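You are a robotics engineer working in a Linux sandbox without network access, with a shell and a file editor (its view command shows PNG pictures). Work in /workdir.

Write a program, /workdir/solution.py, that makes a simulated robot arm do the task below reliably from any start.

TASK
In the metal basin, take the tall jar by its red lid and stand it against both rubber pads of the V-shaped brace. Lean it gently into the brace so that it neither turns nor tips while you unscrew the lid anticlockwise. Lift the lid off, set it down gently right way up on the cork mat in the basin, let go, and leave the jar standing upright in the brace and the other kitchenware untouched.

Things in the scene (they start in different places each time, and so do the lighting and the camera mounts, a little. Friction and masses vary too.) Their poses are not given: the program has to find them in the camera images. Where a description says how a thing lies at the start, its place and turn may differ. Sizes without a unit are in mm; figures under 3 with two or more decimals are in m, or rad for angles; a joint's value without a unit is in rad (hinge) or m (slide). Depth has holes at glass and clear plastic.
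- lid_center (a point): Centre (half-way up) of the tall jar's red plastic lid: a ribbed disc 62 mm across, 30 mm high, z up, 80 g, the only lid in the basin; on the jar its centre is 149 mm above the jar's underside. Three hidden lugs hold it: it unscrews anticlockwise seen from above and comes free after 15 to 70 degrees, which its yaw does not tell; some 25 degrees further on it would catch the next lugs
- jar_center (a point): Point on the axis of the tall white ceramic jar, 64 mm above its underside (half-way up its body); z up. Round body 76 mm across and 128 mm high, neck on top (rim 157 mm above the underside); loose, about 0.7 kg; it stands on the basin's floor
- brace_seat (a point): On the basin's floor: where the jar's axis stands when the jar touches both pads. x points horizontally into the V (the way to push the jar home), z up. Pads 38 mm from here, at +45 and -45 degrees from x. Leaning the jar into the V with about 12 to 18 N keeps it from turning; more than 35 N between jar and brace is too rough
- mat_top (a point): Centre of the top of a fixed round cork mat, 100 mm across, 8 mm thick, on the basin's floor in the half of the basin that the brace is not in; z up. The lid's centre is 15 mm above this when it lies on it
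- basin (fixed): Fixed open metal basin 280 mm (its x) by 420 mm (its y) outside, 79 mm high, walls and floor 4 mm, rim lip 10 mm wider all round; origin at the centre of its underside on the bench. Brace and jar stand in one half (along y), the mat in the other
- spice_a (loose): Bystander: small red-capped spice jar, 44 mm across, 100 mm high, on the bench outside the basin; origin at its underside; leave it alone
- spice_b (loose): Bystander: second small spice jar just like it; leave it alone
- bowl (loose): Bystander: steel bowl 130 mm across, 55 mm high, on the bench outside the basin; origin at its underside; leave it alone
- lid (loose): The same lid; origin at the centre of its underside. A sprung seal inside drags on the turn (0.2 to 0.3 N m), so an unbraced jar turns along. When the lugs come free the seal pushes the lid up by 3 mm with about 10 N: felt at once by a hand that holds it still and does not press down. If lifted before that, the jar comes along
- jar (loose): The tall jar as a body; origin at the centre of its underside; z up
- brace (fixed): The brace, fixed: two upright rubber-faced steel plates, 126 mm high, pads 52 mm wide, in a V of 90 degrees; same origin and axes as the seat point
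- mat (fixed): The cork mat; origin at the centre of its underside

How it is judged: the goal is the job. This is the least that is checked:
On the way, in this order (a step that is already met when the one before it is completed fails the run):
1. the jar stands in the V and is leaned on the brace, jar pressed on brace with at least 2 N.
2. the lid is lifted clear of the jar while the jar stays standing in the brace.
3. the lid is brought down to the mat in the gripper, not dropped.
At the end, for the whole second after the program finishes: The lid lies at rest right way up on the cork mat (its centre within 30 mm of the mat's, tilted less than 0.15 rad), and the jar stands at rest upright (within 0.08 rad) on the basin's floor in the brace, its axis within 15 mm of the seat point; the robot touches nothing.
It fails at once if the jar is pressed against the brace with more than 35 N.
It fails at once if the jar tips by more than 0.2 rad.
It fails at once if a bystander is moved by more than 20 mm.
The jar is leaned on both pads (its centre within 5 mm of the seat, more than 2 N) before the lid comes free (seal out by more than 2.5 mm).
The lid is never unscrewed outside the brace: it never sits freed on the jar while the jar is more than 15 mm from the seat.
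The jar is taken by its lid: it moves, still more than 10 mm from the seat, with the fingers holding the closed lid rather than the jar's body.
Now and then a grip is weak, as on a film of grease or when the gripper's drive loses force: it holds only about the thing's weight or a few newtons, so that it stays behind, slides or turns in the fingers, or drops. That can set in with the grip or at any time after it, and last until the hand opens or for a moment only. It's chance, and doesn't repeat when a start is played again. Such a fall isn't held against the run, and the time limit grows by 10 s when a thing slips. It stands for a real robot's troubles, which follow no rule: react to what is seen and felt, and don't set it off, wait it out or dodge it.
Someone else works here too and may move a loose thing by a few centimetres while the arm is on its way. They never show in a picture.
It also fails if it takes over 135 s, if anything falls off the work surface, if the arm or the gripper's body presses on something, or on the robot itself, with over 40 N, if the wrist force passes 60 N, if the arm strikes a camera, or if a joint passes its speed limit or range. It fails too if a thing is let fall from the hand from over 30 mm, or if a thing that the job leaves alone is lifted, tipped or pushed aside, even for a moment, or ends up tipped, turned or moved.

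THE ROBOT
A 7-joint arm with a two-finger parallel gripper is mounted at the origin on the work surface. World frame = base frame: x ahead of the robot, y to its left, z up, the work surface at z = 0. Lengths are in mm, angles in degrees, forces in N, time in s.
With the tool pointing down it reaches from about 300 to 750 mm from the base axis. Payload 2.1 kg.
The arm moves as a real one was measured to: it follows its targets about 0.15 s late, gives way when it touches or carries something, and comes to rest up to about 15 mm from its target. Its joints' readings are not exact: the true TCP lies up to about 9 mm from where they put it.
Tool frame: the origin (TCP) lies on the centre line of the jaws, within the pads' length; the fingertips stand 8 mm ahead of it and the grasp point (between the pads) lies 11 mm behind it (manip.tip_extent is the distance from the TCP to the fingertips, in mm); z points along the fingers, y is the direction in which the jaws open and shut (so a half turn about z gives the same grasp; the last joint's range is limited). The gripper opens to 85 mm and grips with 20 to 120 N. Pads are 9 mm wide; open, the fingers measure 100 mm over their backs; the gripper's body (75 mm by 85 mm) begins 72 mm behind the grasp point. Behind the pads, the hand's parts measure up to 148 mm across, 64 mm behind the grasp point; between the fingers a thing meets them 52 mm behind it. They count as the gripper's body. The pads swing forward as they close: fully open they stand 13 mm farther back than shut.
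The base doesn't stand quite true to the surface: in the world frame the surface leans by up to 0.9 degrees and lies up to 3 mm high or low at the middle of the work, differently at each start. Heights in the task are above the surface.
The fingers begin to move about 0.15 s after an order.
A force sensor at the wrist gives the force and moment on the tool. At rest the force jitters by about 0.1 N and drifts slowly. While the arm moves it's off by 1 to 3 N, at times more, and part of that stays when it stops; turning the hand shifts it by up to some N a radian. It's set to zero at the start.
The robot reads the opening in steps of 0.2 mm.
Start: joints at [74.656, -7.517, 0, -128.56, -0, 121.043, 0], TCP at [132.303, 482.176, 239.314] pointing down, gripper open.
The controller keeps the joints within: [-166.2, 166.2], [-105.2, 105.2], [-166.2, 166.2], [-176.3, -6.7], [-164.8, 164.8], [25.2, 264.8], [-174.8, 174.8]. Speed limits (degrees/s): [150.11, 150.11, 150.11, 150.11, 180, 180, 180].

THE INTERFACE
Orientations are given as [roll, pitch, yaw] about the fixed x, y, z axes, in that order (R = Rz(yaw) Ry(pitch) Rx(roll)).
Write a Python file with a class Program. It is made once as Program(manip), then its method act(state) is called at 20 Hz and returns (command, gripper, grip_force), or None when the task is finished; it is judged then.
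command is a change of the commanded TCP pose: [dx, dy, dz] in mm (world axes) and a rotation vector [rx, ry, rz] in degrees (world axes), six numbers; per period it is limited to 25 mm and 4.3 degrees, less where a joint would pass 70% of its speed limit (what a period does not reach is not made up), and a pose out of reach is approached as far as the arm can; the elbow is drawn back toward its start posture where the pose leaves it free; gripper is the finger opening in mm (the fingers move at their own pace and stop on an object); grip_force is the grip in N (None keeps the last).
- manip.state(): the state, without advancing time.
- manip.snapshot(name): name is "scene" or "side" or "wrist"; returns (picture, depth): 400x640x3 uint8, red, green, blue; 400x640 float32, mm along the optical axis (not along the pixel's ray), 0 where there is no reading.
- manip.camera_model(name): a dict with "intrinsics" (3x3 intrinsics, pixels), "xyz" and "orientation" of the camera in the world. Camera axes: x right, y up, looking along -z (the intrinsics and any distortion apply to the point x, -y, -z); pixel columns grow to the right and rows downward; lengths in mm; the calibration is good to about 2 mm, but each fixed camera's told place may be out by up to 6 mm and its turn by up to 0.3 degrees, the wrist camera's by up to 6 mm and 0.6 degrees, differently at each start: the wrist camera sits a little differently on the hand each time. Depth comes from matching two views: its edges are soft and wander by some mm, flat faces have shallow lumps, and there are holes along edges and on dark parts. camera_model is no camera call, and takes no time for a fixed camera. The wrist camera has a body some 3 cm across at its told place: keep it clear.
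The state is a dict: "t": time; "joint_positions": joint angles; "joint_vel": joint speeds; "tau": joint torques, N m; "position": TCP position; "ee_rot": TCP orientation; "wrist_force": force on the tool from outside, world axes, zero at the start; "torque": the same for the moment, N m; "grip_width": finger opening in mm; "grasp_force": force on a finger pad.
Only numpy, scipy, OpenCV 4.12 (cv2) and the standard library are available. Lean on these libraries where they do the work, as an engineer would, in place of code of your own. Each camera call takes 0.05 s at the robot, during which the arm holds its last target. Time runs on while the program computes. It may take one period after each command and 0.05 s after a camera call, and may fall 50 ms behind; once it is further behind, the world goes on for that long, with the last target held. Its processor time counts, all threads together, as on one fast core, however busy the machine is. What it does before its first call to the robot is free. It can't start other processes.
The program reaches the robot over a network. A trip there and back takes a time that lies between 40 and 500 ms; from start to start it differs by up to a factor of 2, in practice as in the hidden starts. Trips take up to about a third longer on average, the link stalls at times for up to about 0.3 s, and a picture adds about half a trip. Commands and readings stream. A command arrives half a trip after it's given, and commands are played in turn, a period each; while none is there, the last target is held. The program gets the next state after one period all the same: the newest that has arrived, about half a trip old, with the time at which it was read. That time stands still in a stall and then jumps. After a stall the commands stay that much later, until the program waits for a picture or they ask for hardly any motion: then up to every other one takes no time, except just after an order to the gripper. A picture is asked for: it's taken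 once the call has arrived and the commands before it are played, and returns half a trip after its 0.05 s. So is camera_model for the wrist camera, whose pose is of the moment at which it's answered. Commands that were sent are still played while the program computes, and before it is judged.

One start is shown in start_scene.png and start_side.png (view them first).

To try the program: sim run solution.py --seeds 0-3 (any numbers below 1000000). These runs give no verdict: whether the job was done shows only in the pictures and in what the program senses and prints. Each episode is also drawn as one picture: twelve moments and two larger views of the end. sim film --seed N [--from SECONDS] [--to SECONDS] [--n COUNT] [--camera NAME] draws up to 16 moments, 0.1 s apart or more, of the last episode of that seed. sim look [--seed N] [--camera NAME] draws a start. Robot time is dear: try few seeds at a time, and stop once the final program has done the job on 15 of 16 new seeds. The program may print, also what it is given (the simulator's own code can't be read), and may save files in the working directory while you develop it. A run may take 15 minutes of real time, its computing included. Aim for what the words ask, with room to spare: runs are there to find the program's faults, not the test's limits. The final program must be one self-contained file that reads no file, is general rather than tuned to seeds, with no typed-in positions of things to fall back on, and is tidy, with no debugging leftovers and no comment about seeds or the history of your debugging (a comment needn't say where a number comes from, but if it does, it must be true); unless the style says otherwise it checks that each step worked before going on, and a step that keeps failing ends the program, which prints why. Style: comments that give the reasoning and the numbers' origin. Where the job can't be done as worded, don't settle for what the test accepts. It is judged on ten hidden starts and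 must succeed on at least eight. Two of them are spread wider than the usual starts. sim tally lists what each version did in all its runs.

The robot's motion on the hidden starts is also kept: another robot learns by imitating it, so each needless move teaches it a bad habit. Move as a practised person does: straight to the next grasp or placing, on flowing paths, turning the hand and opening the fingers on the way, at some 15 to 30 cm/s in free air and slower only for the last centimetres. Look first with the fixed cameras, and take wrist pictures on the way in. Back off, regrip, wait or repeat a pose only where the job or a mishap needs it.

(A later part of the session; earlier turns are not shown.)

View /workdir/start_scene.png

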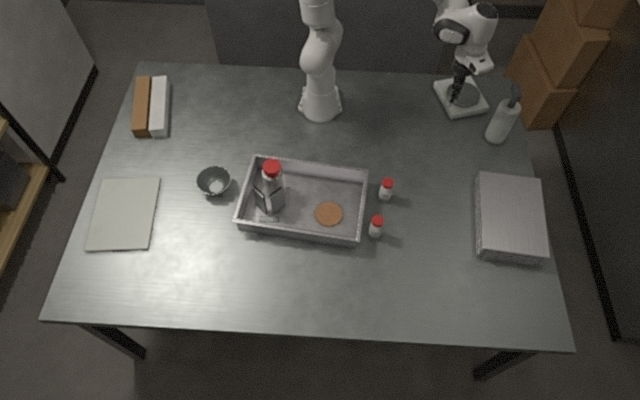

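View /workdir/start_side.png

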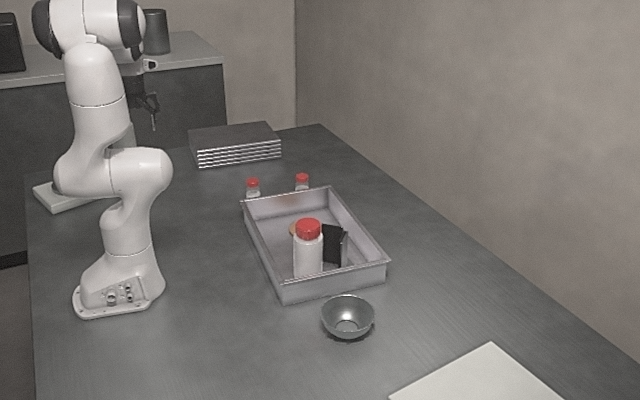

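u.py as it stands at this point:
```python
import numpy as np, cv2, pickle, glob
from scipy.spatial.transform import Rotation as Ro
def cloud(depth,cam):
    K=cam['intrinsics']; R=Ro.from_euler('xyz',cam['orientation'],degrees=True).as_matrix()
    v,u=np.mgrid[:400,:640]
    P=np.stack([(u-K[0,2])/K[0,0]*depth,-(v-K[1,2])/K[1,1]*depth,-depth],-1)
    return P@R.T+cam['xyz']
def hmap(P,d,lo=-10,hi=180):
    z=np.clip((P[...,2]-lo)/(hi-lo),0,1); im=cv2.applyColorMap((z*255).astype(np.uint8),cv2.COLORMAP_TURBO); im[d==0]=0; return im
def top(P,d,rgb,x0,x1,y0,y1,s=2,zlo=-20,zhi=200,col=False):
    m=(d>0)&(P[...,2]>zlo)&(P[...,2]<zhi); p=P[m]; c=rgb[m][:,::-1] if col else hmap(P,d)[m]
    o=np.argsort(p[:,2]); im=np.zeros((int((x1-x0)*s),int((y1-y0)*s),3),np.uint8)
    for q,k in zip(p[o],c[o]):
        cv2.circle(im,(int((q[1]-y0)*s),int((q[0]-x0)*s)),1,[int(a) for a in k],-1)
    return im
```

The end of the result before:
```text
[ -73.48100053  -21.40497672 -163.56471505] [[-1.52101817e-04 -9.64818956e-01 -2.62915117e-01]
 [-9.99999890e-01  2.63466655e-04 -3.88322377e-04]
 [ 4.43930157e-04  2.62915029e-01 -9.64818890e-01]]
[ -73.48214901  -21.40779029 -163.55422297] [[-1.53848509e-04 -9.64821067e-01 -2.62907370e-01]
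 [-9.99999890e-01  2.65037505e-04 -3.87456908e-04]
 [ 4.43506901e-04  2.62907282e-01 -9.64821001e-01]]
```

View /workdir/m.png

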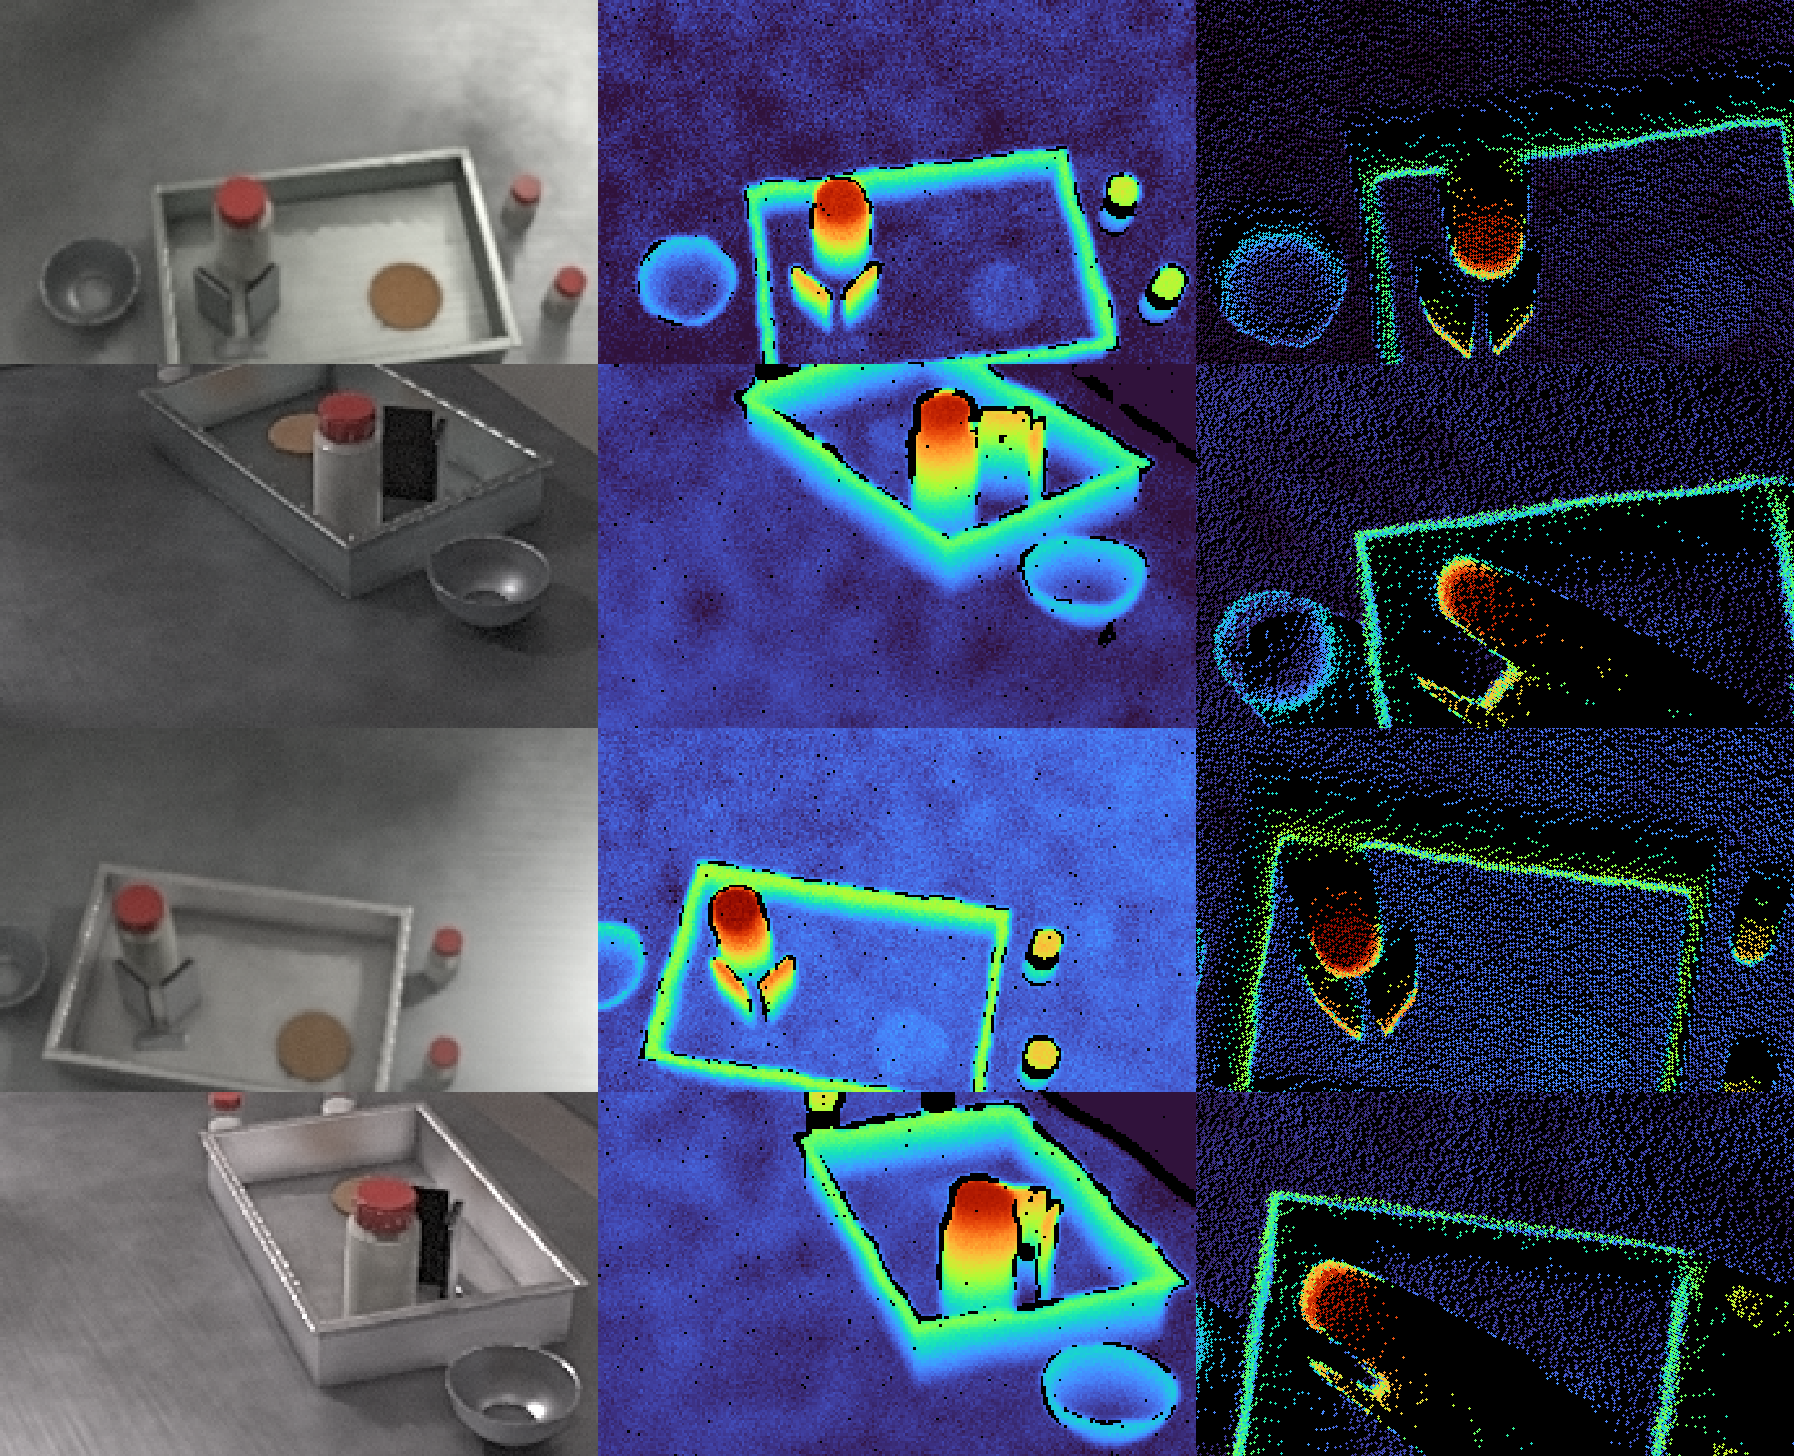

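```bash
cd /workdir; cat > exp1.py <<'E'
import numpy as np, pickle, time, cv2
from scipy.spatial.transform import Rotation as Ro
def cloud(depth,cam):
    K=cam['intrinsics']; R=Ro.from_euler('xyz',cam['orientation'],degrees=True).as_matrix()
    v,u=np.mgrid[:400,:640]
    P=np.stack([(u-K[0,2])/K[0,0]*depth,-(v-K[1,2])/K[1,1]*depth,-depth],-1)
    return P@R.T+cam['xyz']
class Program:
    def __init__(s, m):
        s.m=m; s.log=[]; s.pics=[]; s.st=m.state()
        s.p=s.st['position'].copy(); s.yaw=s.st['ee_rot'][2]; s.g=85; s.gen=s.run()
    def snap(s,n):
        a=s.st['t']; im=s.m.snapshot(n); st=s.m.state(); c=s.m.camera_model(n); s.pics.append((n,im,c,st,a,s.m.state())); return im,c
    def act(s, st):
        s.st=st
        try: c=next(s.gen)
        except StopIteration:
            pickle.dump((s.log,s.pics),open('/workdir/data/e1_%d.pkl'%time.time_ns(),'wb')); return None
        s.log.append((st,s.p.copy(),s.yaw,s.g))
        return c,s.g,40
    def move(s,p,yaw,T):
        n=int(T*20); p0=s.p.copy(); y0=s.yaw
        for i in range(1,n+1):
            u=i/n; u=u**3*(10-15*u+6*u*u)
            q=p0+(np.array(p)-p0)*u; y=y0+(yaw-y0)*u
            c=np.r_[q-s.p,0,0,y-s.yaw]; s.p=q; s.yaw=y
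            yield c
    def wait(s,T):
        for i in range(int(T*20)): yield np.zeros(6)
    def run(s):
        s.snap('wrist')
        (rgb,d),c=s.snap('scene'); P=cloud(d,c); f=rgb.astype(float)
        red=(f[...,0]>1.6*f[...,1])&(abs(f[...,1]-f[...,2])<0.15*f[...,0])&(P[...,2]>135)&(P[...,2]<200)&(P[...,0]>250)&(d>0)
        L=np.median(P[red],0); print(L)
        yield from s.move([L[0],L[1],300],60,2.5); yield from s.wait(1.2); s.snap('wrist')
        yield from s.move([L[0],L[1],240],60,1); yield from s.wait(1.2); s.snap('wrist')
        yield from s.move([L[0],L[1],200],60,1); yield from s.wait(1.2); s.snap('wrist')
        for k in range(3):
            yield from s.move(s.p+[3,0,0],60,.3); yield from s.wait(.8)
        for k in range(3):
            yield from s.move(s.p+[-3,0,0],60,.3); yield from s.wait(.8)
        yield from s.move(s.p,130,4); yield from s.wait(1); s.snap('wrist')
        s.g=62; yield from s.wait(1); s.snap('wrist')
        s.g=0; yield from s.wait(1.5); s.snap('wrist');s.g=85
        yield from s.move([L[0],L[1],260],0,2.5); yield from s.wait(1); s.snap('wrist')
E
sim run exp1.py --seeds 2-3; ls data
```

```text
seed 2: ran (36.49 s)
  peaks (forces smoothed over 0.04 s; joint_speed as a share of its limit): {'wrist_N': 1.28, 'joint_speed': 0.48}
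  printed:
    [569.80726507 -61.65322595 159.20720545]
seed 3: ran (35.02 s)
  peaks (forces smoothed over 0.04 s; joint_speed as a share of its limit): {'wrist_N': 1.22, 'joint_speed': 0.47}
  printed:
    [615.02807038   8.17366906 161.13894219]
seed 2 drawn, picture: /workdir/pics/film_4_2.png
seed 3 drawn, picture: /workdir/pics/film_4_3.png
2 run
e1_1799213116307622864.pkl
e1_1799213122253665640.pkl
p_1799212950008554956.pkl
p_1799212950120456540.pkl
```

```bash
cd /workdir; python3 -c "
from u import *
np.set_printoptions(precision=2,suppress=True,linewidth=200)
fs=sorted(glob.glob('data/e1_*'))
for j,f in enumerate(fs):
    log,pics=pickle.load(open(f,'rb'))
    rows=[]
    for k in (2,3,4,5,7,8):
        n,(rgb,dep),cam,st,a,st2=pics[k]; P=cloud(dep,cam)
        rows.append(np.hstack([rgb[...,::-1],hmap(P,dep,0,200)]))
        print(a,st['t'],st2['t'],st['position'])
    cv2.imwrite('m%d.png'%j,np.hstack([np.vstack(rows[:3]),np.vstack(rows[3:])]))
log,pics=pickle.load(open(fs[0],'rb'))
for st,p,y,g in log[::3]: print('%.2f'%st['t'],p,'%.1f'%y,st['position']-p,st['ee_rot'],st['wrist_force'],st['torque'],st['grip_width'])
"
```

View /workdir/m0.png

```text
5.0 5.575 5.925 [617.72  12.05 295.79]
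8.125 8.75 9.1083 [611.5   11.46 237.49]
11.3083 11.8833 12.2417 [610.63  11.43 199.53]
23.8417 24.425 24.7667 [614.2   11.54 197.95]
28.1833 28.7833 29.1167 [614.15  10.27 197.79]
32.6167 33.2 33.55 [619.24   7.05 255.19]
5.25 5.925 6.3583 [567.19 -57.6  296.76]
8.575 9.2667 9.6667 [562.18 -57.69 238.25]
11.8583 12.5583 12.975 [561.96 -56.99 199.28]
24.5833 25.275 25.6833 [565.95 -55.08 197.49]
29.275 29.9417 30.35 [565.9  -55.07 197.45]
33.85 34.4667 34.9917 [570.62 -57.47 254.81]
0.00 [132.35 482.16 238.25] 74.7 [-0.04  0.04 -0.  ] [-180.      0.11   74.66] [0. 0. 0.] [-0.   -0.   -0.01] 85.47
1.45 [134.49 480.05 238.53] 74.6 [-2.18  2.15 -0.28] [-180.      0.11   74.66] [-0.09 -0.01  0.09] [ 0.  0. -0.] 85.47
1.60 [142.93 471.77 239.61] 74.3 [-10.62  10.43  -1.36] [-180.      0.11   74.66] [-0.11 -0.13 -0.04] [0.01 0.01 0.  ] 85.47
1.74 [160.27 454.74 241.82] 73.8 [-27.96  27.46  -3.58] [180.     0.11  74.66] [ 0.07 -0.19  0.02] [ 0.   -0.01 -0.  ] 85.47
1.90 [187.5  428.   245.31] 73.0 [-55.19  54.2   -7.06] [180.     0.11  74.66] [-0.26 -0.25  0.16] [-0.01 -0.01 -0.  ] 85.05
2.05 [224.28 391.88 250.01] 71.9 [-89.78  89.57 -11.91] [-179.97    0.13   74.39] [-1.16  0.27 -0.11] [0.04 0.06 0.01] 85.05
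2.20 [269.15 347.82 255.75] 70.5 [-122.35  126.93  -18.85] [-179.85    0.31   73.48] [-1.24  1.29 -0.77] [0.07 0.08 0.01] 85.05
2.35 [319.88 298.   262.24] 69.0 [-148.52  159.15  -24.16] [-179.76    0.28   72.6 ] [-0.36  1.46 -0.59] [0.09 0.05 0.01] 85.05
2.48 [373.67 245.19 269.12] 67.3 [-172.26  185.46  -26.99] [-179.8     0.23   71.65] [-1.1   0.09 -0.76] [0.07 0.06 0.01] 85.05
2.65 [427.45 192.37 276.  ] 65.7 [-179.51  192.59  -26.55] [-179.84    0.14   70.19] [ 0.16  1.1  -1.7 ] [0.06 0.06 0.  ] 85.05
2.79 [478.18 142.56 282.49] 64.2 [-184.54  195.51  -26.2 ] [-179.86   -0.15   68.75] [-0.12 -0.49 -0.33] [ 0.04  0.03 -0.01] 85.05
2.93 [523.06  98.49 288.23] 62.8 [-181.27  188.21  -25.65] [-179.92   -0.74   67.21] [-0.2   0.19 -0.53] [-0.   -0.03  0.  ] 85.05
3.10 [559.83  62.37 292.94] 61.7 [-163.83  162.54  -23.44] [179.93  -1.78  65.44] [-1.88 -0.48 -0.97] [-0.05  0.02 -0.01] 85.05
3.25 [587.07  35.63 296.42] 60.8 [-142.77  135.83  -16.39] [179.36  -2.7   63.99] [ 0.77 -1.6  -0.74] [-0.11 -0.   -0.01] 85.05
3.40 [604.41  18.6  298.64] 60.3 [-115.07  103.98  -11.13] [178.32  -2.47  62.8 ] [-0.67 -0.88 -0.55] [-0.07  0.06 -0.  ] 85.05
3.54 [612.84  10.32 299.72] 60.1 [-84.67  73.22  -7.52] [177.96  -2.16  61.67] [-0.54  0.51 -0.28] [-0.08  0.04 -0.  ] 85.05
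3.70 [614.99   8.21 300.  ] 60.0 [-50.26  40.29  -4.43] [177.87  -1.61  60.6 ] [ 0.78 -0.62 -0.23] [-0.09  0.02  0.01] 85.05
3.83 [615.03   8.17 300.  ] 60.0 [-28.45  20.67  -3.26] [177.96  -1.1   59.99] [ 0.97 -0.53 -0.57] [-0.07 -0.01 -0.  ] 85.05
4.00 [615.03   8.17 300.  ] 60.0 [-8.87  3.7  -2.83] [178.19  -0.45  59.46] [ 0.89 -1.04  0.04] [-0.07 -0.03 -0.01] 85.05
4.14 [615.03   8.17 300.  ] 60.0 [-1.64 -1.06 -2.81] [178.41  -0.08  59.3 ] [ 0.54 -0.59 -0.47] [-0.04 -0.   -0.01] 85.05
4.29 [615.03   8.17 300.  ] 60.0 [ 0.21 -0.82 -2.62] [178.65  -0.    59.34] [ 0.46 -0.14 -0.31] [-0.01  0.01  0.  ] 85.05
4.43 [615.03   8.17 300.  ] 60.0 [ 0.45  0.36 -2.49] [178.85  -0.16  59.44] [-0.45 -0.43 -0.04] [-0.01  0.03  0.  ] 85.05
4.59 [615.03   8.17 300.  ] 60.0 [ 0.84  0.97 -2.92] [179.01  -0.36  59.48] [-0.15 -0.46  0.03] [-0.03  0.03 -0.01] 85.05
4.75 [615.03   8.17 300.  ] 60.0 [ 1.25  1.7  -3.28] [179.15  -0.55  59.54] [-0.14 -0.25 -0.17] [-0.04  0.04 -0.01] 85.05
4.90 [615.03   8.17 300.  ] 60.0 [ 1.62  2.45 -3.49] [179.28  -0.72  59.59] [-0.61 -0.05 -0.21] [-0.04  0.03  0.  ] 85.05
5.97 [615.03   8.17 299.49] 60.0 [ 2.71  3.95 -3.62] [179.61  -1.13  59.9 ] [ 0.43 -0.17 -0.49] [-0.05  0.03 -0.01] 85.05
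6.12 [615.03   8.17 293.79] 60.0 [2.71 3.94 2.07] [179.61  -1.13  59.9 ] [ 0.2  -0.09 -0.48] [-0.04  0.02  0.  ] 85.05
6.28 [615.03   8.17 280.95] 60.0 [ 2.71  3.93 14.91] [179.61  -1.13  59.9 ] [ 0.22 -0.31 -0.69] [-0.05  0.01 -0.01] 85.05
6.42 [615.03   8.17 264.41] 60.0 [ 2.71  3.94 31.43] [179.6   -1.13  59.91] [ 0.22 -0.05 -0.6 ] [-0.05  0.01 -0.  ] 85.05
6.57 [615.03   8.17 249.78] 60.0 [ 2.66  4.06 45.68] [179.64  -1.1   60.  ] [ 0.1   0.21 -0.02] [-0.04  0.03  0.01] 85.05
6.72 [615.03   8.17 241.6 ] 60.0 [ 1.14  4.02 50.32] [179.99  -0.94  60.07] [0.44 0.23 0.52] [-0.05 -0.01 -0.  ] 85.05
6.87 [615.03   8.17 240.  ] 60.0 [-4.3   3.76 38.89] [-178.87   -0.28   60.04] [-0.05 -0.2  -0.35] [-0.06  0.02  0.  ] 85.05
7.03 [615.03   8.17 240.  ] 60.0 [-5.34  3.45 19.43] [-178.43    0.09   60.  ] [ 0.33 -0.74 -0.82] [-0.04 -0.03 -0.  ] 85.05
7.17 [615.03   8.17 240.  ] 60.0 [-4.86  3.39  4.77] [-178.39    0.19   60.  ] [-0.27 -0.33 -1.12] [-0.05 -0.04 -0.01] 85.05
7.32 [615.03   8.17 240.  ] 60.0 [-4.62  3.39 -0.76] [-178.44    0.15   60.04] [-0.53 -0.14 -0.98] [-0.06 -0.01 -0.01] 85.05
7.47 [615.03   8.17 240.  ] 60.0 [-4.01  3.32 -1.11] [-178.51    0.06   60.11] [-0.21 -0.17 -0.45] [-0.05 -0.02  0.  ] 85.05
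7.62 [615.03   8.17 240.  ] 60.0 [-3.87  3.31 -1.33] [-178.51    0.04   60.19] [-0.22 -0.34 -0.33] [-0.04 -0.02 -0.  ] 85.05
7.77 [615.03   8.17 240.  ] 60.0 [-3.8   3.31 -1.51] [-178.51    0.03   60.25] [ 0.01 -0.22 -0.39] [-0.05 -0.02  0.01] 85.05
7.92 [615.03   8.17 240.  ] 60.0 [-3.75  3.36 -1.7 ] [-178.5     0.02   60.33] [-0.2  -0.34 -0.41] [-0.04 -0.02 -0.01] 85.05
8.07 [615.03   8.17 240.  ] 60.0 [-3.7   3.32 -1.91] [-178.49    0.01   60.41] [ 0.01 -0.3  -0.26] [-0.05 -0.02 -0.  ] 85.05
9.21 [615.03   8.17 238.94] 60.0 [-3.51  3.35 -1.46] [-178.45   -0.04   60.68] [-0.19 -0.28 -0.28] [-0.05 -0.03 -0.01] 85.05
9.35 [615.03   8.17 233.48] 60.0 [-3.51  3.34  4.  ] [-178.45   -0.04   60.68] [-0.31 -0.04 -0.4 ] [-0.05 -0.03 -0.01] 85.05
9.51 [615.03   8.17 223.73] 60.0 [-3.51  3.34 13.75] [-178.45   -0.04   60.68] [-0.06  0.07 -0.48] [-0.05 -0.03 -0.  ] 85.05
9.66 [615.03   8.17 212.7 ] 60.0 [-3.51  3.37 24.74] [-178.45   -0.04   60.71] [-0.04 -0.06 -0.4 ] [-0.06 -0.02 -0.01] 85.05
9.81 [615.03   8.17 204.14] 60.0 [-3.58  3.38 32.89] [-178.44   -0.05   60.75] [-0.06 -0.21 -0.11] [-0.05 -0.04  0.  ] 85.05
9.96 [615.03   8.17 200.34] 60.0 [-4.62  3.34 31.6 ] [-178.43   -0.08   60.76] [-0.16 -0.34  0.17] [-0.04 -0.02 -0.01] 85.05
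10.09 [615.03   8.17 200.  ] 60.0 [-5.6   3.32 22.33] [-178.41   -0.07   60.76] [ 0.03  0.   -0.25] [-0.05 -0.03 -0.01] 85.05
10.24 [615.03   8.17 200.  ] 60.0 [-5.61  3.3  10.17] [-178.39   -0.02   60.75] [ 0.48 -0.84 -0.61] [-0.05 -0.03 -0.  ] 85.05
10.39 [615.03   8.17 200.  ] 60.0 [-5.11  3.27  2.04] [-178.4    -0.     60.76] [-0.14  0.19 -0.91] [-0.05 -0.03 -0.  ] 85.05
10.56 [615.03   8.17 200.  ] 60.0 [-4.73  3.27 -0.19] [-178.46   -0.05   60.79] [-0.2   0.18 -0.19] [-0.04 -0.04 -0.  ] 85.05
10.71 [615.03   8.17 200.  ] 60.0 [-4.48  3.26 -0.18] [-178.49   -0.08   60.82] [-0.32 -0.12 -0.03] [-0.05 -0.02  0.01] 85.05
10.85 [615.03   8.17 200.  ] 60.0 [-4.45  3.27 -0.22] [-178.49   -0.09   60.86] [-0.03 -0.17 -0.39] [-0.04 -0.02  0.  ] 85.05
10.99 [615.03   8.17 200.  ] 60.0 [-4.44  3.28 -0.27] [-178.48   -0.1    60.9 ] [-0.24 -0.07 -0.32] [-0.05 -0.02 -0.  ] 85.05
11.16 [615.03   8.17 200.  ] 60.0 [-4.43  3.27 -0.32] [-178.48   -0.1    60.94] [-0.19 -0.06 -0.29] [-0.04 -0.02  0.  ] 85.05
11.31 [615.13   8.17 200.  ] 60.0 [-4.53  3.27 -0.36] [-178.47   -0.11   60.98] [-0.1  -0.06 -0.37] [-0.05 -0.03 -0.  ] 85.05
12.38 [617.4    8.17 200.  ] 60.0 [-6.77  3.28 -0.47] [-178.47   -0.12   61.01] [-0.23 -0.07 -0.31] [-0.06 -0.03  0.  ] 85.05
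12.54 [618.03   8.17 200.  ] 60.0 [-7.4   3.28 -0.48] [-178.47   -0.12   61.01] [-0.29  0.2  -0.4 ] [-0.04 -0.03  0.01] 85.05
12.69 [618.03   8.17 200.  ] 60.0 [-7.39  3.28 -0.47] [-178.47   -0.12   61.01] [-0.33  0.1  -0.35] [-0.05 -0.03  0.01] 85.05
12.83 [618.03   8.17 200.  ] 60.0 [-7.2   3.31 -0.43] [-178.5    -0.14   61.01] [-0.35 -0.22 -0.34] [-0.05 -0.02 -0.  ] 85.05
12.99 [618.03   8.17 200.  ] 60.0 [-6.67  3.33 -0.3 ] [-178.59   -0.2    61.02] [-0.2   0.04 -0.61] [-0.05 -0.03  0.  ] 85.05
13.13 [618.03   8.17 200.  ] 60.0 [-6.57  3.32 -0.3 ] [-178.6    -0.21   61.02] [-0.18 -0.12 -0.45] [-0.04 -0.02 -0.01] 85.05
13.29 [618.03   8.17 200.  ] 60.0 [-6.56  3.33 -0.32] [-178.6    -0.21   61.02] [-0.22 -0.03 -0.5 ] [-0.04 -0.03  0.  ] 85.05
13.44 [619.53   8.17 200.  ] 60.0 [-8.06  3.33 -0.34] [-178.6    -0.21   61.02] [-0.05  0.06 -0.59] [-0.05 -0.01  0.02] 85.05
13.59 [621.03   8.17 200.  ] 60.0 [-9.55  3.33 -0.35] [-178.6    -0.21   61.02] [-0.16 -0.05 -0.69] [-0.05 -0.03 -0.01] 85.05
13.74 [621.03   8.17 200.  ] 60.0 [-9.55  3.32 -0.37] [-178.6    -0.21   61.02] [-0.21 -0.04 -0.52] [-0.06 -0.02 -0.  ] 85.05
13.89 [621.03   8.17 200.  ] 60.0 [-9.47  3.33 -0.36] [-178.61   -0.22   61.02] [-0.21 -0.01 -0.67] [-0.04 -0.01 -0.01] 85.05
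14.03 [621.03   8.17 200.  ] 60.0 [-8.97  3.35 -0.22] [-178.69   -0.27   61.02] [-0.46  0.02 -0.38] [-0.05 -0.02 -0.01] 85.05
14.18 [621.03   8.17 200.  ] 60.0 [-8.73  3.36 -0.18] [-178.73   -0.29   61.02] [-0.16  0.   -0.42] [-0.04 -0.01  0.  ] 85.05
14.34 [621.03   8.17 200.  ] 60.0 [-8.71  3.37 -0.21] [-178.73   -0.3    61.02] [-0.14  0.36 -0.57] [-0.06 -0.02  0.  ] 85.05
14.49 [621.66   8.17 200.  ] 60.0 [-9.34  3.36 -0.22] [-178.73   -0.29   61.02] [-0.03  0.25 -0.37] [-0.05 -0.01  0.  ] 85.05
14.63 [623.92   8.17 200.  ] 60.0 [-11.6    3.36  -0.23] [-178.73   -0.29   61.02] [-0.28  0.18 -0.41] [-0.04 -0.01  0.01] 85.05
14.79 [624.03   8.17 200.  ] 60.0 [-11.71   3.36  -0.24] [-178.73   -0.29   61.02] [-0.37  0.44 -0.65] [-0.04 -0.03 -0.01] 85.05
14.94 [624.03   8.17 200.  ] 60.0 [-11.69   3.35  -0.24] [-178.74   -0.29   61.02] [-0.29  0.24 -0.65] [-0.04 -0.01  0.01] 85.05
15.07 [624.03   8.17 200.  ] 60.0 [-11.15   3.36  -0.15] [-178.78   -0.32   61.02] [-0.5  -0.44 -0.53] [-0.06  0.    0.  ] 85.05
15.23 [624.03   8.17 200.  ] 60.0 [-9.2   3.37 -0.08] [-178.86   -0.36   61.02] [-0.32 -0.41 -0.43] [-0.05 -0.03 -0.01] 85.05
15.39 [624.03   8.17 200.  ] 60.0 [-8.5   3.35 -0.6 ] [-178.85   -0.35   61.02] [ 0.02 -0.06 -0.18] [-0.04 -0.02  0.  ] 85.05
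15.53 [623.92   8.17 200.  ] 60.0 [-8.31  3.35 -0.63] [-178.86   -0.35   61.02] [-0.01 -0.35 -0.35] [-0.05 -0.01  0.01] 85.05
15.69 [621.66   8.17 200.  ] 60.0 [-5.97  3.36 -0.55] [-178.86   -0.36   61.02] [-0.06 -0.13 -0.17] [-0.05 -0.02  0.  ] 85.05
15.84 [621.03   8.17 200.  ] 60.0 [-5.34  3.36 -0.55] [-178.86   -0.36   61.02] [ 0.06 -0.22 -0.25] [-0.05 -0.03 -0.  ] 85.05
15.98 [621.03   8.17 200.  ] 60.0 [-5.34  3.35 -0.55] [-178.86   -0.36   61.02] [ 0.07 -0.42 -0.1 ] [-0.05 -0.01 -0.01] 85.05
16.14 [621.03   8.17 200.  ] 60.0 [-5.35  3.35 -0.56] [-178.86   -0.35   61.02] [-0.23 -0.3  -0.1 ] [-0.05 -0.02  0.01] 85.05
16.28 [621.03   8.17 200.  ] 60.0 [-5.35  3.34 -0.56] [-178.87   -0.35   61.02] [ 0.14 -0.24 -0.12] [-0.05 -0.03 -0.  ] 85.05
16.43 [621.03   8.17 200.  ] 60.0 [-5.35  3.34 -0.56] [-178.87   -0.35   61.02] [-0.28 -0.    0.01] [-0.03 -0.02 -0.  ] 85.05
16.59 [621.03   8.17 200.  ] 60.0 [-5.35  3.33 -0.57] [-178.87   -0.35   61.02] [-0.13 -0.2  -0.1 ] [-0.05 -0.02 -0.  ] 85.05
16.74 [619.53   8.17 200.  ] 60.0 [-3.85  3.34 -0.57] [-178.86   -0.35   61.02] [ 0.07 -0.31 -0.1 ] [-0.06 -0.01  0.  ] 85.05
16.89 [618.03   8.17 200.  ] 60.0 [-2.35  3.34 -0.57] [-178.86   -0.35   61.02] [-0.31 -0.19 -0.31] [-0.05 -0.03 -0.01] 85.05
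17.03 [618.03   8.17 200.  ] 60.0 [-2.35  3.34 -0.58] [-178.86   -0.35   61.02] [ 0.06 -0.1  -0.17] [-0.04 -0.02 -0.01] 85.05
17.18 [618.03   8.17 200.  ] 60.0 [-2.35  3.34 -0.58] [-178.86   -0.35   61.02] [ 0.13 -0.15 -0.24] [-0.05 -0.02 -0.  ] 85.05
17.32 [618.03   8.17 200.  ] 60.0 [-2.35  3.33 -0.58] [-178.87   -0.34   61.02] [ 0.22 -0.41 -0.23] [-0.05 -0.03 -0.01] 85.05
17.48 [618.03   8.17 200.  ] 60.0 [-2.35  3.34 -0.58] [-178.87   -0.34   61.01] [ 0.04 -0.28 -0.15] [-0.06 -0.01 -0.  ] 85.05
17.64 [618.03   8.17 200.  ] 60.0 [-2.36  3.34 -0.59] [-178.87   -0.34   61.01] [-0.01 -0.01 -0.21] [-0.05 -0.02 -0.  ] 85.05
17.79 [617.4    8.17 200.  ] 60.0 [-1.73  3.33 -0.59] [-178.87   -0.34   61.01] [-0.08  0.05 -0.19] [-0.05 -0.02 -0.  ] 85.05
17.94 [615.13   8.17 200.  ] 60.0 [ 0.54  3.33 -0.59] [-178.87   -0.34   61.01] [ 0.05 -0.17 -0.14] [-0.04 -0.02 -0.  ] 85.05
18.09 [615.03   8.17 200.  ] 60.0 [ 0.64  3.33 -0.59] [-178.86   -0.34   61.01] [ 0.13 -0.06 -0.03] [-0.04 -0.01  0.  ] 85.05
18.24 [615.03   8.17 200.  ] 60.0 [ 0.64  3.34 -0.59] [-178.86   -0.34   61.01] [ 0.05 -0.16 -0.21] [-0.06 -0.02 -0.  ] 85.05
18.39 [615.03   8.17 200.  ] 60.0 [ 0.43  3.33 -0.82] [-178.84   -0.33   61.01] [ 0.02 -0.54 -0.01] [-0.06 -0.02 -0.01] 85.05
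18.53 [615.03   8.17 200.  ] 60.0 [-0.38  3.32 -1.7 ] [-178.74   -0.27   61.01] [ 0.33 -0.3  -0.45] [-0.06 -0.02 -0.01] 85.05
18.68 [615.03   8.17 200.  ] 60.0 [-0.54  3.33 -1.87] [-178.73   -0.26   61.01] [ 0.28 -0.24 -0.28] [-0.05 -0.02 -0.  ] 85.05
18.83 [615.03   8.17 200.  ] 60.0 [-0.53  3.32 -1.87] [-178.73   -0.26   61.01] [ 0.54 -0.28 -0.47] [-0.04 -0.02 -0.01] 85.05
18.99 [615.03   8.17 200.  ] 60.1 [-0.54  3.32 -1.87] [-178.73   -0.26   61.01] [ 0.39 -0.31 -0.28] [-0.05 -0.04 -0.  ] 85.05
19.14 [615.03   8.17 200.  ] 60.4 [-0.54  3.33 -1.87] [-178.72   -0.26   61.01] [ 0.07 -0.39 -0.67] [-0.04 -0.03 -0.  ] 85.05
19.29 [615.03   8.17 200.  ] 61.1 [-0.54  3.33 -1.87] [-178.73   -0.26   61.01] [ 0.09 -0.46 -0.51] [-0.04 -0.01 -0.01] 85.05
19.43 [615.03   8.17 200.  ] 62.3 [-0.54  3.32 -1.88] [-178.72   -0.26   61.01] [ 0.19 -0.49 -0.21] [-0.05 -0.03 -0.  ] 85.05
19.58 [615.03   8.17 200.  ] 64.1 [-0.54  3.33 -1.87] [-178.73   -0.25   61.03] [ 0.14 -0.26 -0.47] [-0.05 -0.03  0.  ] 85.05
19.74 [615.03   8.17 200.  ] 66.4 [-0.55  3.37 -1.88] [-178.76   -0.2    61.1 ] [ 0.38 -0.25 -0.25] [-0.05 -0.03 -0.01] 85.05
19.88 [615.03   8.17 200.  ] 69.2 [-0.56  3.45 -1.89] [-178.8    -0.13   61.21] [ 0.54 -0.02 -0.24] [-0.05 -0.03 -0.  ] 85.05
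20.04 [615.03   8.17 200.  ] 72.6 [-0.57  3.64 -1.9 ] [-178.86   -0.02   61.67] [-0.14 -0.16 -0.26] [-0.04 -0.02 -0.02] 85.05
20.19 [615.03   8.17 200.  ] 76.5 [-0.58  3.63 -1.91] [-178.87   -0.03   63.19] [-0.11 -0.37 -0.22] [-0.04 -0.02 -0.01] 85.05
20.33 [615.03   8.17 200.  ] 80.7 [-0.57  3.41 -1.92] [-178.87   -0.08   65.3 ] [-0.66 -0.   -0.29] [-0.05 -0.01 -0.  ] 85.05
20.49 [615.03   8.17 200.  ] 85.3 [-0.58  3.43 -1.92] [-178.87   -0.15   68.29] [ 0.08 -0.33 -0.14] [-0.06 -0.02 -0.  ] 85.05
20.64 [615.03   8.17 200.  ] 90.1 [-0.58  3.5  -1.92] [-178.87   -0.23   71.67] [-0.07 -0.05 -0.35] [-0.05 -0.01 -0.  ] 85.05
20.78 [615.03   8.17 200.  ] 95.0 [-0.58  3.49 -1.92] [-178.89   -0.31   75.3 ] [-0.34 -0.6  -0.46] [-0.06 -0.02  0.  ] 85.05
20.94 [615.03   8.17 200.  ] 99.9 [-0.58  3.48 -1.92] [-178.91   -0.41   79.77] [ 0.3   0.17 -0.04] [-0.06 -0.03 -0.01] 85.05
21.07 [615.03   8.17 200.  ] 104.7 [-0.58  3.49 -1.91] [-178.94   -0.49   83.81] [-0.41 -0.1  -0.24] [-0.06 -0.02 -0.  ] 85.05
21.24 [615.03   8.17 200.  ] 109.3 [-0.58  3.49 -1.89] [-178.99   -0.59   89.1 ] [-0.38  0.2  -0.03] [-0.08 -0.03  0.  ] 85.05
21.38 [615.03   8.17 200.  ] 113.5 [-0.58  3.49 -1.88] [-179.05   -0.67   93.71] [-0.11 -0.28 -0.45] [-0.08 -0.04  0.01] 85.05
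21.53 [615.03   8.17 200.  ] 117.4 [-0.62  3.48 -1.9 ] [-179.1    -0.75   98.58] [-0.44 -0.11 -0.42] [-0.08 -0.04  0.01] 85.05
21.69 [615.03   8.17 200.  ] 120.8 [-0.66  3.47 -1.92] [-179.17   -0.83  103.62] [0.07 0.19 0.12] [-0.09 -0.05  0.01] 85.05
21.83 [615.03   8.17 200.  ] 123.6 [-0.69  3.46 -1.94] [-179.23   -0.88  107.92] [-0.29 -0.3   0.23] [-0.09 -0.04 -0.  ] 85.05
21.98 [615.03   8.17 200.  ] 125.9 [-0.72  3.44 -1.96] [-179.29   -0.93  112.17] [-0.12 -0.19 -0.51] [-0.09 -0.06  0.  ] 85.05
22.14 [615.03   8.17 200.  ] 127.7 [-0.75  3.42 -1.98] [-179.35   -0.97  116.23] [-0.17 -0.6  -0.6 ] [-0.09 -0.05  0.01] 85.05
22.29 [615.03   8.17 200.  ] 128.9 [-0.77  3.4  -1.99] [-179.4    -1.    119.59] [-0.2   0.03  0.12] [-0.11 -0.06 -0.01] 85.05
22.43 [615.03   8.17 200.  ] 129.6 [-0.78  3.38 -2.01] [-179.44   -1.02  122.29] [-0.44 -0.07 -0.05] [-0.09 -0.07 -0.  ] 85.05
22.59 [615.03   8.17 200.  ] 129.9 [-0.79  3.36 -2.02] [-179.48   -1.04  124.72] [-0.07 -0.3  -0.02] [-0.1  -0.06  0.01] 85.05
22.74 [615.03   8.17 200.  ] 130.0 [-0.8   3.36 -2.03] [-179.51   -1.05  126.45] [0.49 0.01 0.03] [-0.1  -0.07  0.01] 85.05
22.89 [615.03   8.17 200.  ] 130.0 [-0.81  3.36 -2.03] [-179.53   -1.06  127.65] [-0.19  0.2  -0.16] [-0.09 -0.05 -0.  ] 85.05
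23.03 [615.03   8.17 200.  ] 130.0 [-0.81  3.36 -2.03] [-179.55   -1.07  128.35] [ 0.17 -0.22 -0.15] [-0.09 -0.07 -0.01] 85.05
23.19 [615.03   8.17 200.  ] 130.0 [-0.81  3.36 -2.03] [-179.55   -1.07  128.74] [ 0.22  0.11 -0.5 ] [-0.1  -0.07  0.01] 85.05
23.33 [615.03   8.17 200.  ] 130.0 [-0.81  3.36 -2.03] [-179.56   -1.07  128.87] [ 0.32 -0.04 -0.25] [-0.1  -0.06 -0.01] 85.05
23.49 [615.03   8.17 200.  ] 130.0 [-0.81  3.36 -2.04] [-179.56   -1.07  128.91] [ 0.17 -0.02 -0.18] [-0.09 -0.06 -0.02] 85.05
23.63 [615.03   8.17 200.  ] 130.0 [-0.81  3.36 -2.04] [-179.56   -1.07  128.93] [ 0.24 -0.07 -0.29] [-0.1  -0.05  0.01] 85.05
23.78 [615.03   8.17 200.  ] 130.0 [-0.82  3.36 -2.04] [-179.56   -1.07  128.94] [ 0.23  0.01 -0.49] [-0.1  -0.06 -0.01] 85.05
24.87 [615.03   8.17 200.  ] 130.0 [-0.83  3.36 -2.06] [-179.56   -1.07  128.99] [ 0.09  0.34 -0.29] [-0.1  -0.07 -0.01] 85.05
25.01 [615.03   8.17 200.  ] 130.0 [-0.83  3.36 -2.06] [-179.56   -1.07  128.99] [ 0.1   0.06 -0.03] [-0.09 -0.06 -0.01] 85.05
25.17 [615.03   8.17 200.  ] 130.0 [-0.83  3.36 -2.06] [-179.56   -1.07  128.99] [ 0.13  0.1  -0.36] [-0.09 -0.07  0.  ] 85.05
25.31 [615.03   8.17 200.  ] 130.0 [-0.83  3.35 -2.06] [-179.56   -1.07  128.99] [ 0.12  0.01 -0.54] [-0.09 -0.07 -0.01] 77.91000000000001
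25.47 [615.03   8.17 200.  ] 130.0 [-0.87  3.18 -2.11] [-179.55   -1.08  128.99] [ 0.34  0.22 -0.26] [-0.09 -0.07 -0.01] 61.95
25.62 [615.03   8.17 200.  ] 130.0 [-0.87  2.94 -2.11] [-179.55   -1.07  128.99] [ 0.25  0.06 -0.47] [-0.08 -0.07  0.01] 61.95
25.76 [615.03   8.17 200.  ] 130.0 [-0.86  2.79 -2.11] [-179.54   -1.07  129.  ] [0.   0.22 0.09] [-0.09 -0.07 -0.  ] 61.95
26.83 [615.03   8.17 200.  ] 130.0 [-0.87  2.58 -2.15] [-179.49   -1.01  129.02] [-0.1   0.27 -0.53] [-0.09 -0.06 -0.  ] 61.95
26.98 [615.03   8.17 200.  ] 130.0 [-0.87  2.59 -2.15] [-179.49   -1.01  129.02] [ 0.19 -0.12 -0.38] [-0.1  -0.06  0.  ] 61.95
27.13 [615.03   8.17 200.  ] 130.0 [-0.86  2.58 -2.14] [-179.49   -1.01  129.02] [-0.06 -0.09 -0.33] [-0.09 -0.07 -0.  ] 61.95
27.28 [615.03   8.17 200.  ] 130.0 [-0.87  2.53 -2.16] [-179.48   -1.    129.02] [ 0.    0.06 -0.53] [-0.09 -0.07 -0.  ] 47.25
27.43 [615.03   8.17 200.  ] 130.0 [-0.87  2.48 -2.16] [-179.47   -0.98  129.03] [-0.11  0.1  -0.65] [-0.08 -0.07  0.  ] 24.78
27.57 [615.03   8.17 200.  ] 130.0 [-0.87  2.44 -2.17] [-179.46   -0.97  129.03] [-0.1  -0.08 -0.58] [-0.1  -0.07 -0.01] 3.5700000000000003
27.73 [615.03   8.17 200.  ] 130.0 [-0.87  2.38 -2.18] [-179.45   -0.96  129.04] [-0.   -0.25 -0.39] [-0.1  -0.07 -0.01] 0.0
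27.88 [615.03   8.17 200.  ] 130.0 [-0.87  2.32 -2.18] [-179.44   -0.95  129.04] [ 0.1  -0.36 -0.69] [-0.1  -0.08 -0.01] 0.0
28.03 [615.03   8.17 200.  ] 130.0 [-0.87  2.28 -2.19] [-179.43   -0.94  129.05] [-0.29  0.15 -0.6 ] [-0.1  -0.06  0.01] 0.0
28.18 [615.03   8.17 200.  ] 130.0 [-0.87  2.23 -2.2 ] [-179.42   -0.92  129.05] [-0.01 -0.09 -0.5 ] [-0.1  -0.06  0.  ] 0.0
29.26 [615.03   8.17 200.27] 129.4 [-0.88  2.08 -2.48] [-179.39   -0.89  129.06] [ 0.09 -0.19 -0.36] [-0.09 -0.07  0.01] 0.0
29.40 [615.03   8.17 201.32] 127.1 [-0.88  2.08 -3.53] [-179.39   -0.89  129.06] [ 0.02  0.03 -0.33] [-0.1  -0.07 -0.01] 0.0
29.56 [615.03   8.17 203.48] 122.5 [-0.88  2.08 -5.69] [-179.39   -0.89  129.06] [ 0.22 -0.16 -0.63] [-0.09 -0.06  0.  ] 0.0
29.68 [615.03   8.17 206.86] 115.1 [-0.87  2.03 -9.07] [-179.39   -0.88  129.06] [ 0.13 -0.07 -0.33] [-0.09 -0.06 -0.  ] 9.66
29.87 [615.03   8.17 211.43] 105.2 [ -0.87   1.28 -13.66] [-179.36   -0.85  129.  ] [ 0.02  0.13 -0.18] [-0.08 -0.06 -0.01] 37.17
30.02 [615.03   8.17 217.01] 93.1 [ -0.81   0.14 -19.06] [-179.3    -0.76  127.21] [ 0.03 -0.14  0.25] [-0.09 -0.05  0.01] 59.64000000000001
30.16 [615.03   8.17 223.31] 79.5 [ -0.44   0.04 -23.65] [-179.33   -0.53  122.94] [-0.28 -0.52  0.01] [-0.09 -0.06  0.  ] 80.85000000000001
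30.30 [615.03   8.17 230.  ] 65.0 [  0.33  -0.05 -26.75] [-179.5    -0.16  116.14] [-0.45 -0.51 -0.56] [-0.08 -0.04 -0.01] 85.05
30.46 [615.03   8.17 236.69] 50.5 [  1.39  -0.64 -28.37] [-179.88    0.25  105.84] [ 0.07 -0.97 -0.82] [-0.06 -0.01 -0.  ] 85.05
30.61 [615.03   8.17 242.99] 36.9 [  2.51  -1.17 -29.24] [179.57   0.48  94.01] [-0.22 -0.89 -0.18] [-0.05  0.01 -0.01] 85.05
30.76 [615.03   8.17 248.57] 24.8 [  3.21  -1.24 -28.4 ] [179.14   0.39  81.37] [ 0.01 -0.71 -0.59] [-0.04  0.01  0.01] 85.05
30.92 [615.03   8.17 253.14] 14.9 [  3.46  -1.34 -25.39] [178.96   0.15  67.81] [ 0.5  -0.42 -0.3 ] [-0.02  0.02 -0.  ] 85.05
31.07 [615.03   8.17 256.52] 7.5 [  3.65  -1.43 -21.93] [178.9   -0.1   54.93] [ 0.54 -0.36 -0.3 ] [0.   0.02 0.01] 85.05
31.22 [615.03   8.17 258.68] 2.9 [  3.84  -1.5  -17.96] [178.9   -0.36  42.18] [-0.42  0.33 -0.21] [0.01 0.03 0.  ] 85.05
31.36 [615.03   8.17 259.73] 0.6 [  4.    -1.56 -14.  ] [178.95  -0.56  31.19] [ 0.56 -0.24 -1.39] [ 0.01  0.02 -0.01] 85.05
31.52 [615.03   8.17 260.  ] 0.0 [  4.11  -1.68 -10.03] [179.05  -0.74  21.33] [ 0.23  0.38 -0.58] [ 0.03  0.01 -0.01] 85.05
31.67 [615.03   8.17 260.  ] 0.0 [ 4.21 -1.83 -7.13] [179.14  -0.85  14.22] [ 0.2  -0.01 -0.12] [ 0.04  0.01 -0.01] 85.05
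31.81 [615.03   8.17 260.  ] 0.0 [ 4.26 -1.83 -5.45] [179.22  -0.91   9.8 ] [-0.2  -0.34 -0.35] [ 0.03  0.01 -0.  ] 85.05
31.97 [615.03   8.17 260.  ] 0.0 [ 4.28 -1.81 -4.74] [179.26  -0.93   7.25] [ 0.19 -0.12 -0.7 ] [ 0.04  0.01 -0.  ] 85.05
32.11 [615.03   8.17 260.  ] 0.0 [ 4.24 -1.81 -4.7 ] [179.27  -0.93   6.47] [ 0.48 -0.29 -0.28] [ 0.04  0.   -0.  ] 85.05
32.27 [615.03   8.17 260.  ] 0.0 [ 4.23 -1.81 -4.7 ] [179.28  -0.93   6.24] [ 0.14 -0.16 -0.62] [ 0.04 -0.    0.01] 85.05
32.42 [615.03   8.17 260.  ] 0.0 [ 4.23 -1.81 -4.7 ] [179.28  -0.93   6.18] [ 0.13 -0.06 -0.45] [ 0.04 -0.01 -0.  ] 85.05
32.57 [615.03   8.17 260.  ] 0.0 [ 4.23 -1.81 -4.7 ] [179.28  -0.93   6.15] [-0.14 -0.13 -0.48] [0.05 0.01 0.  ] 85.05
```

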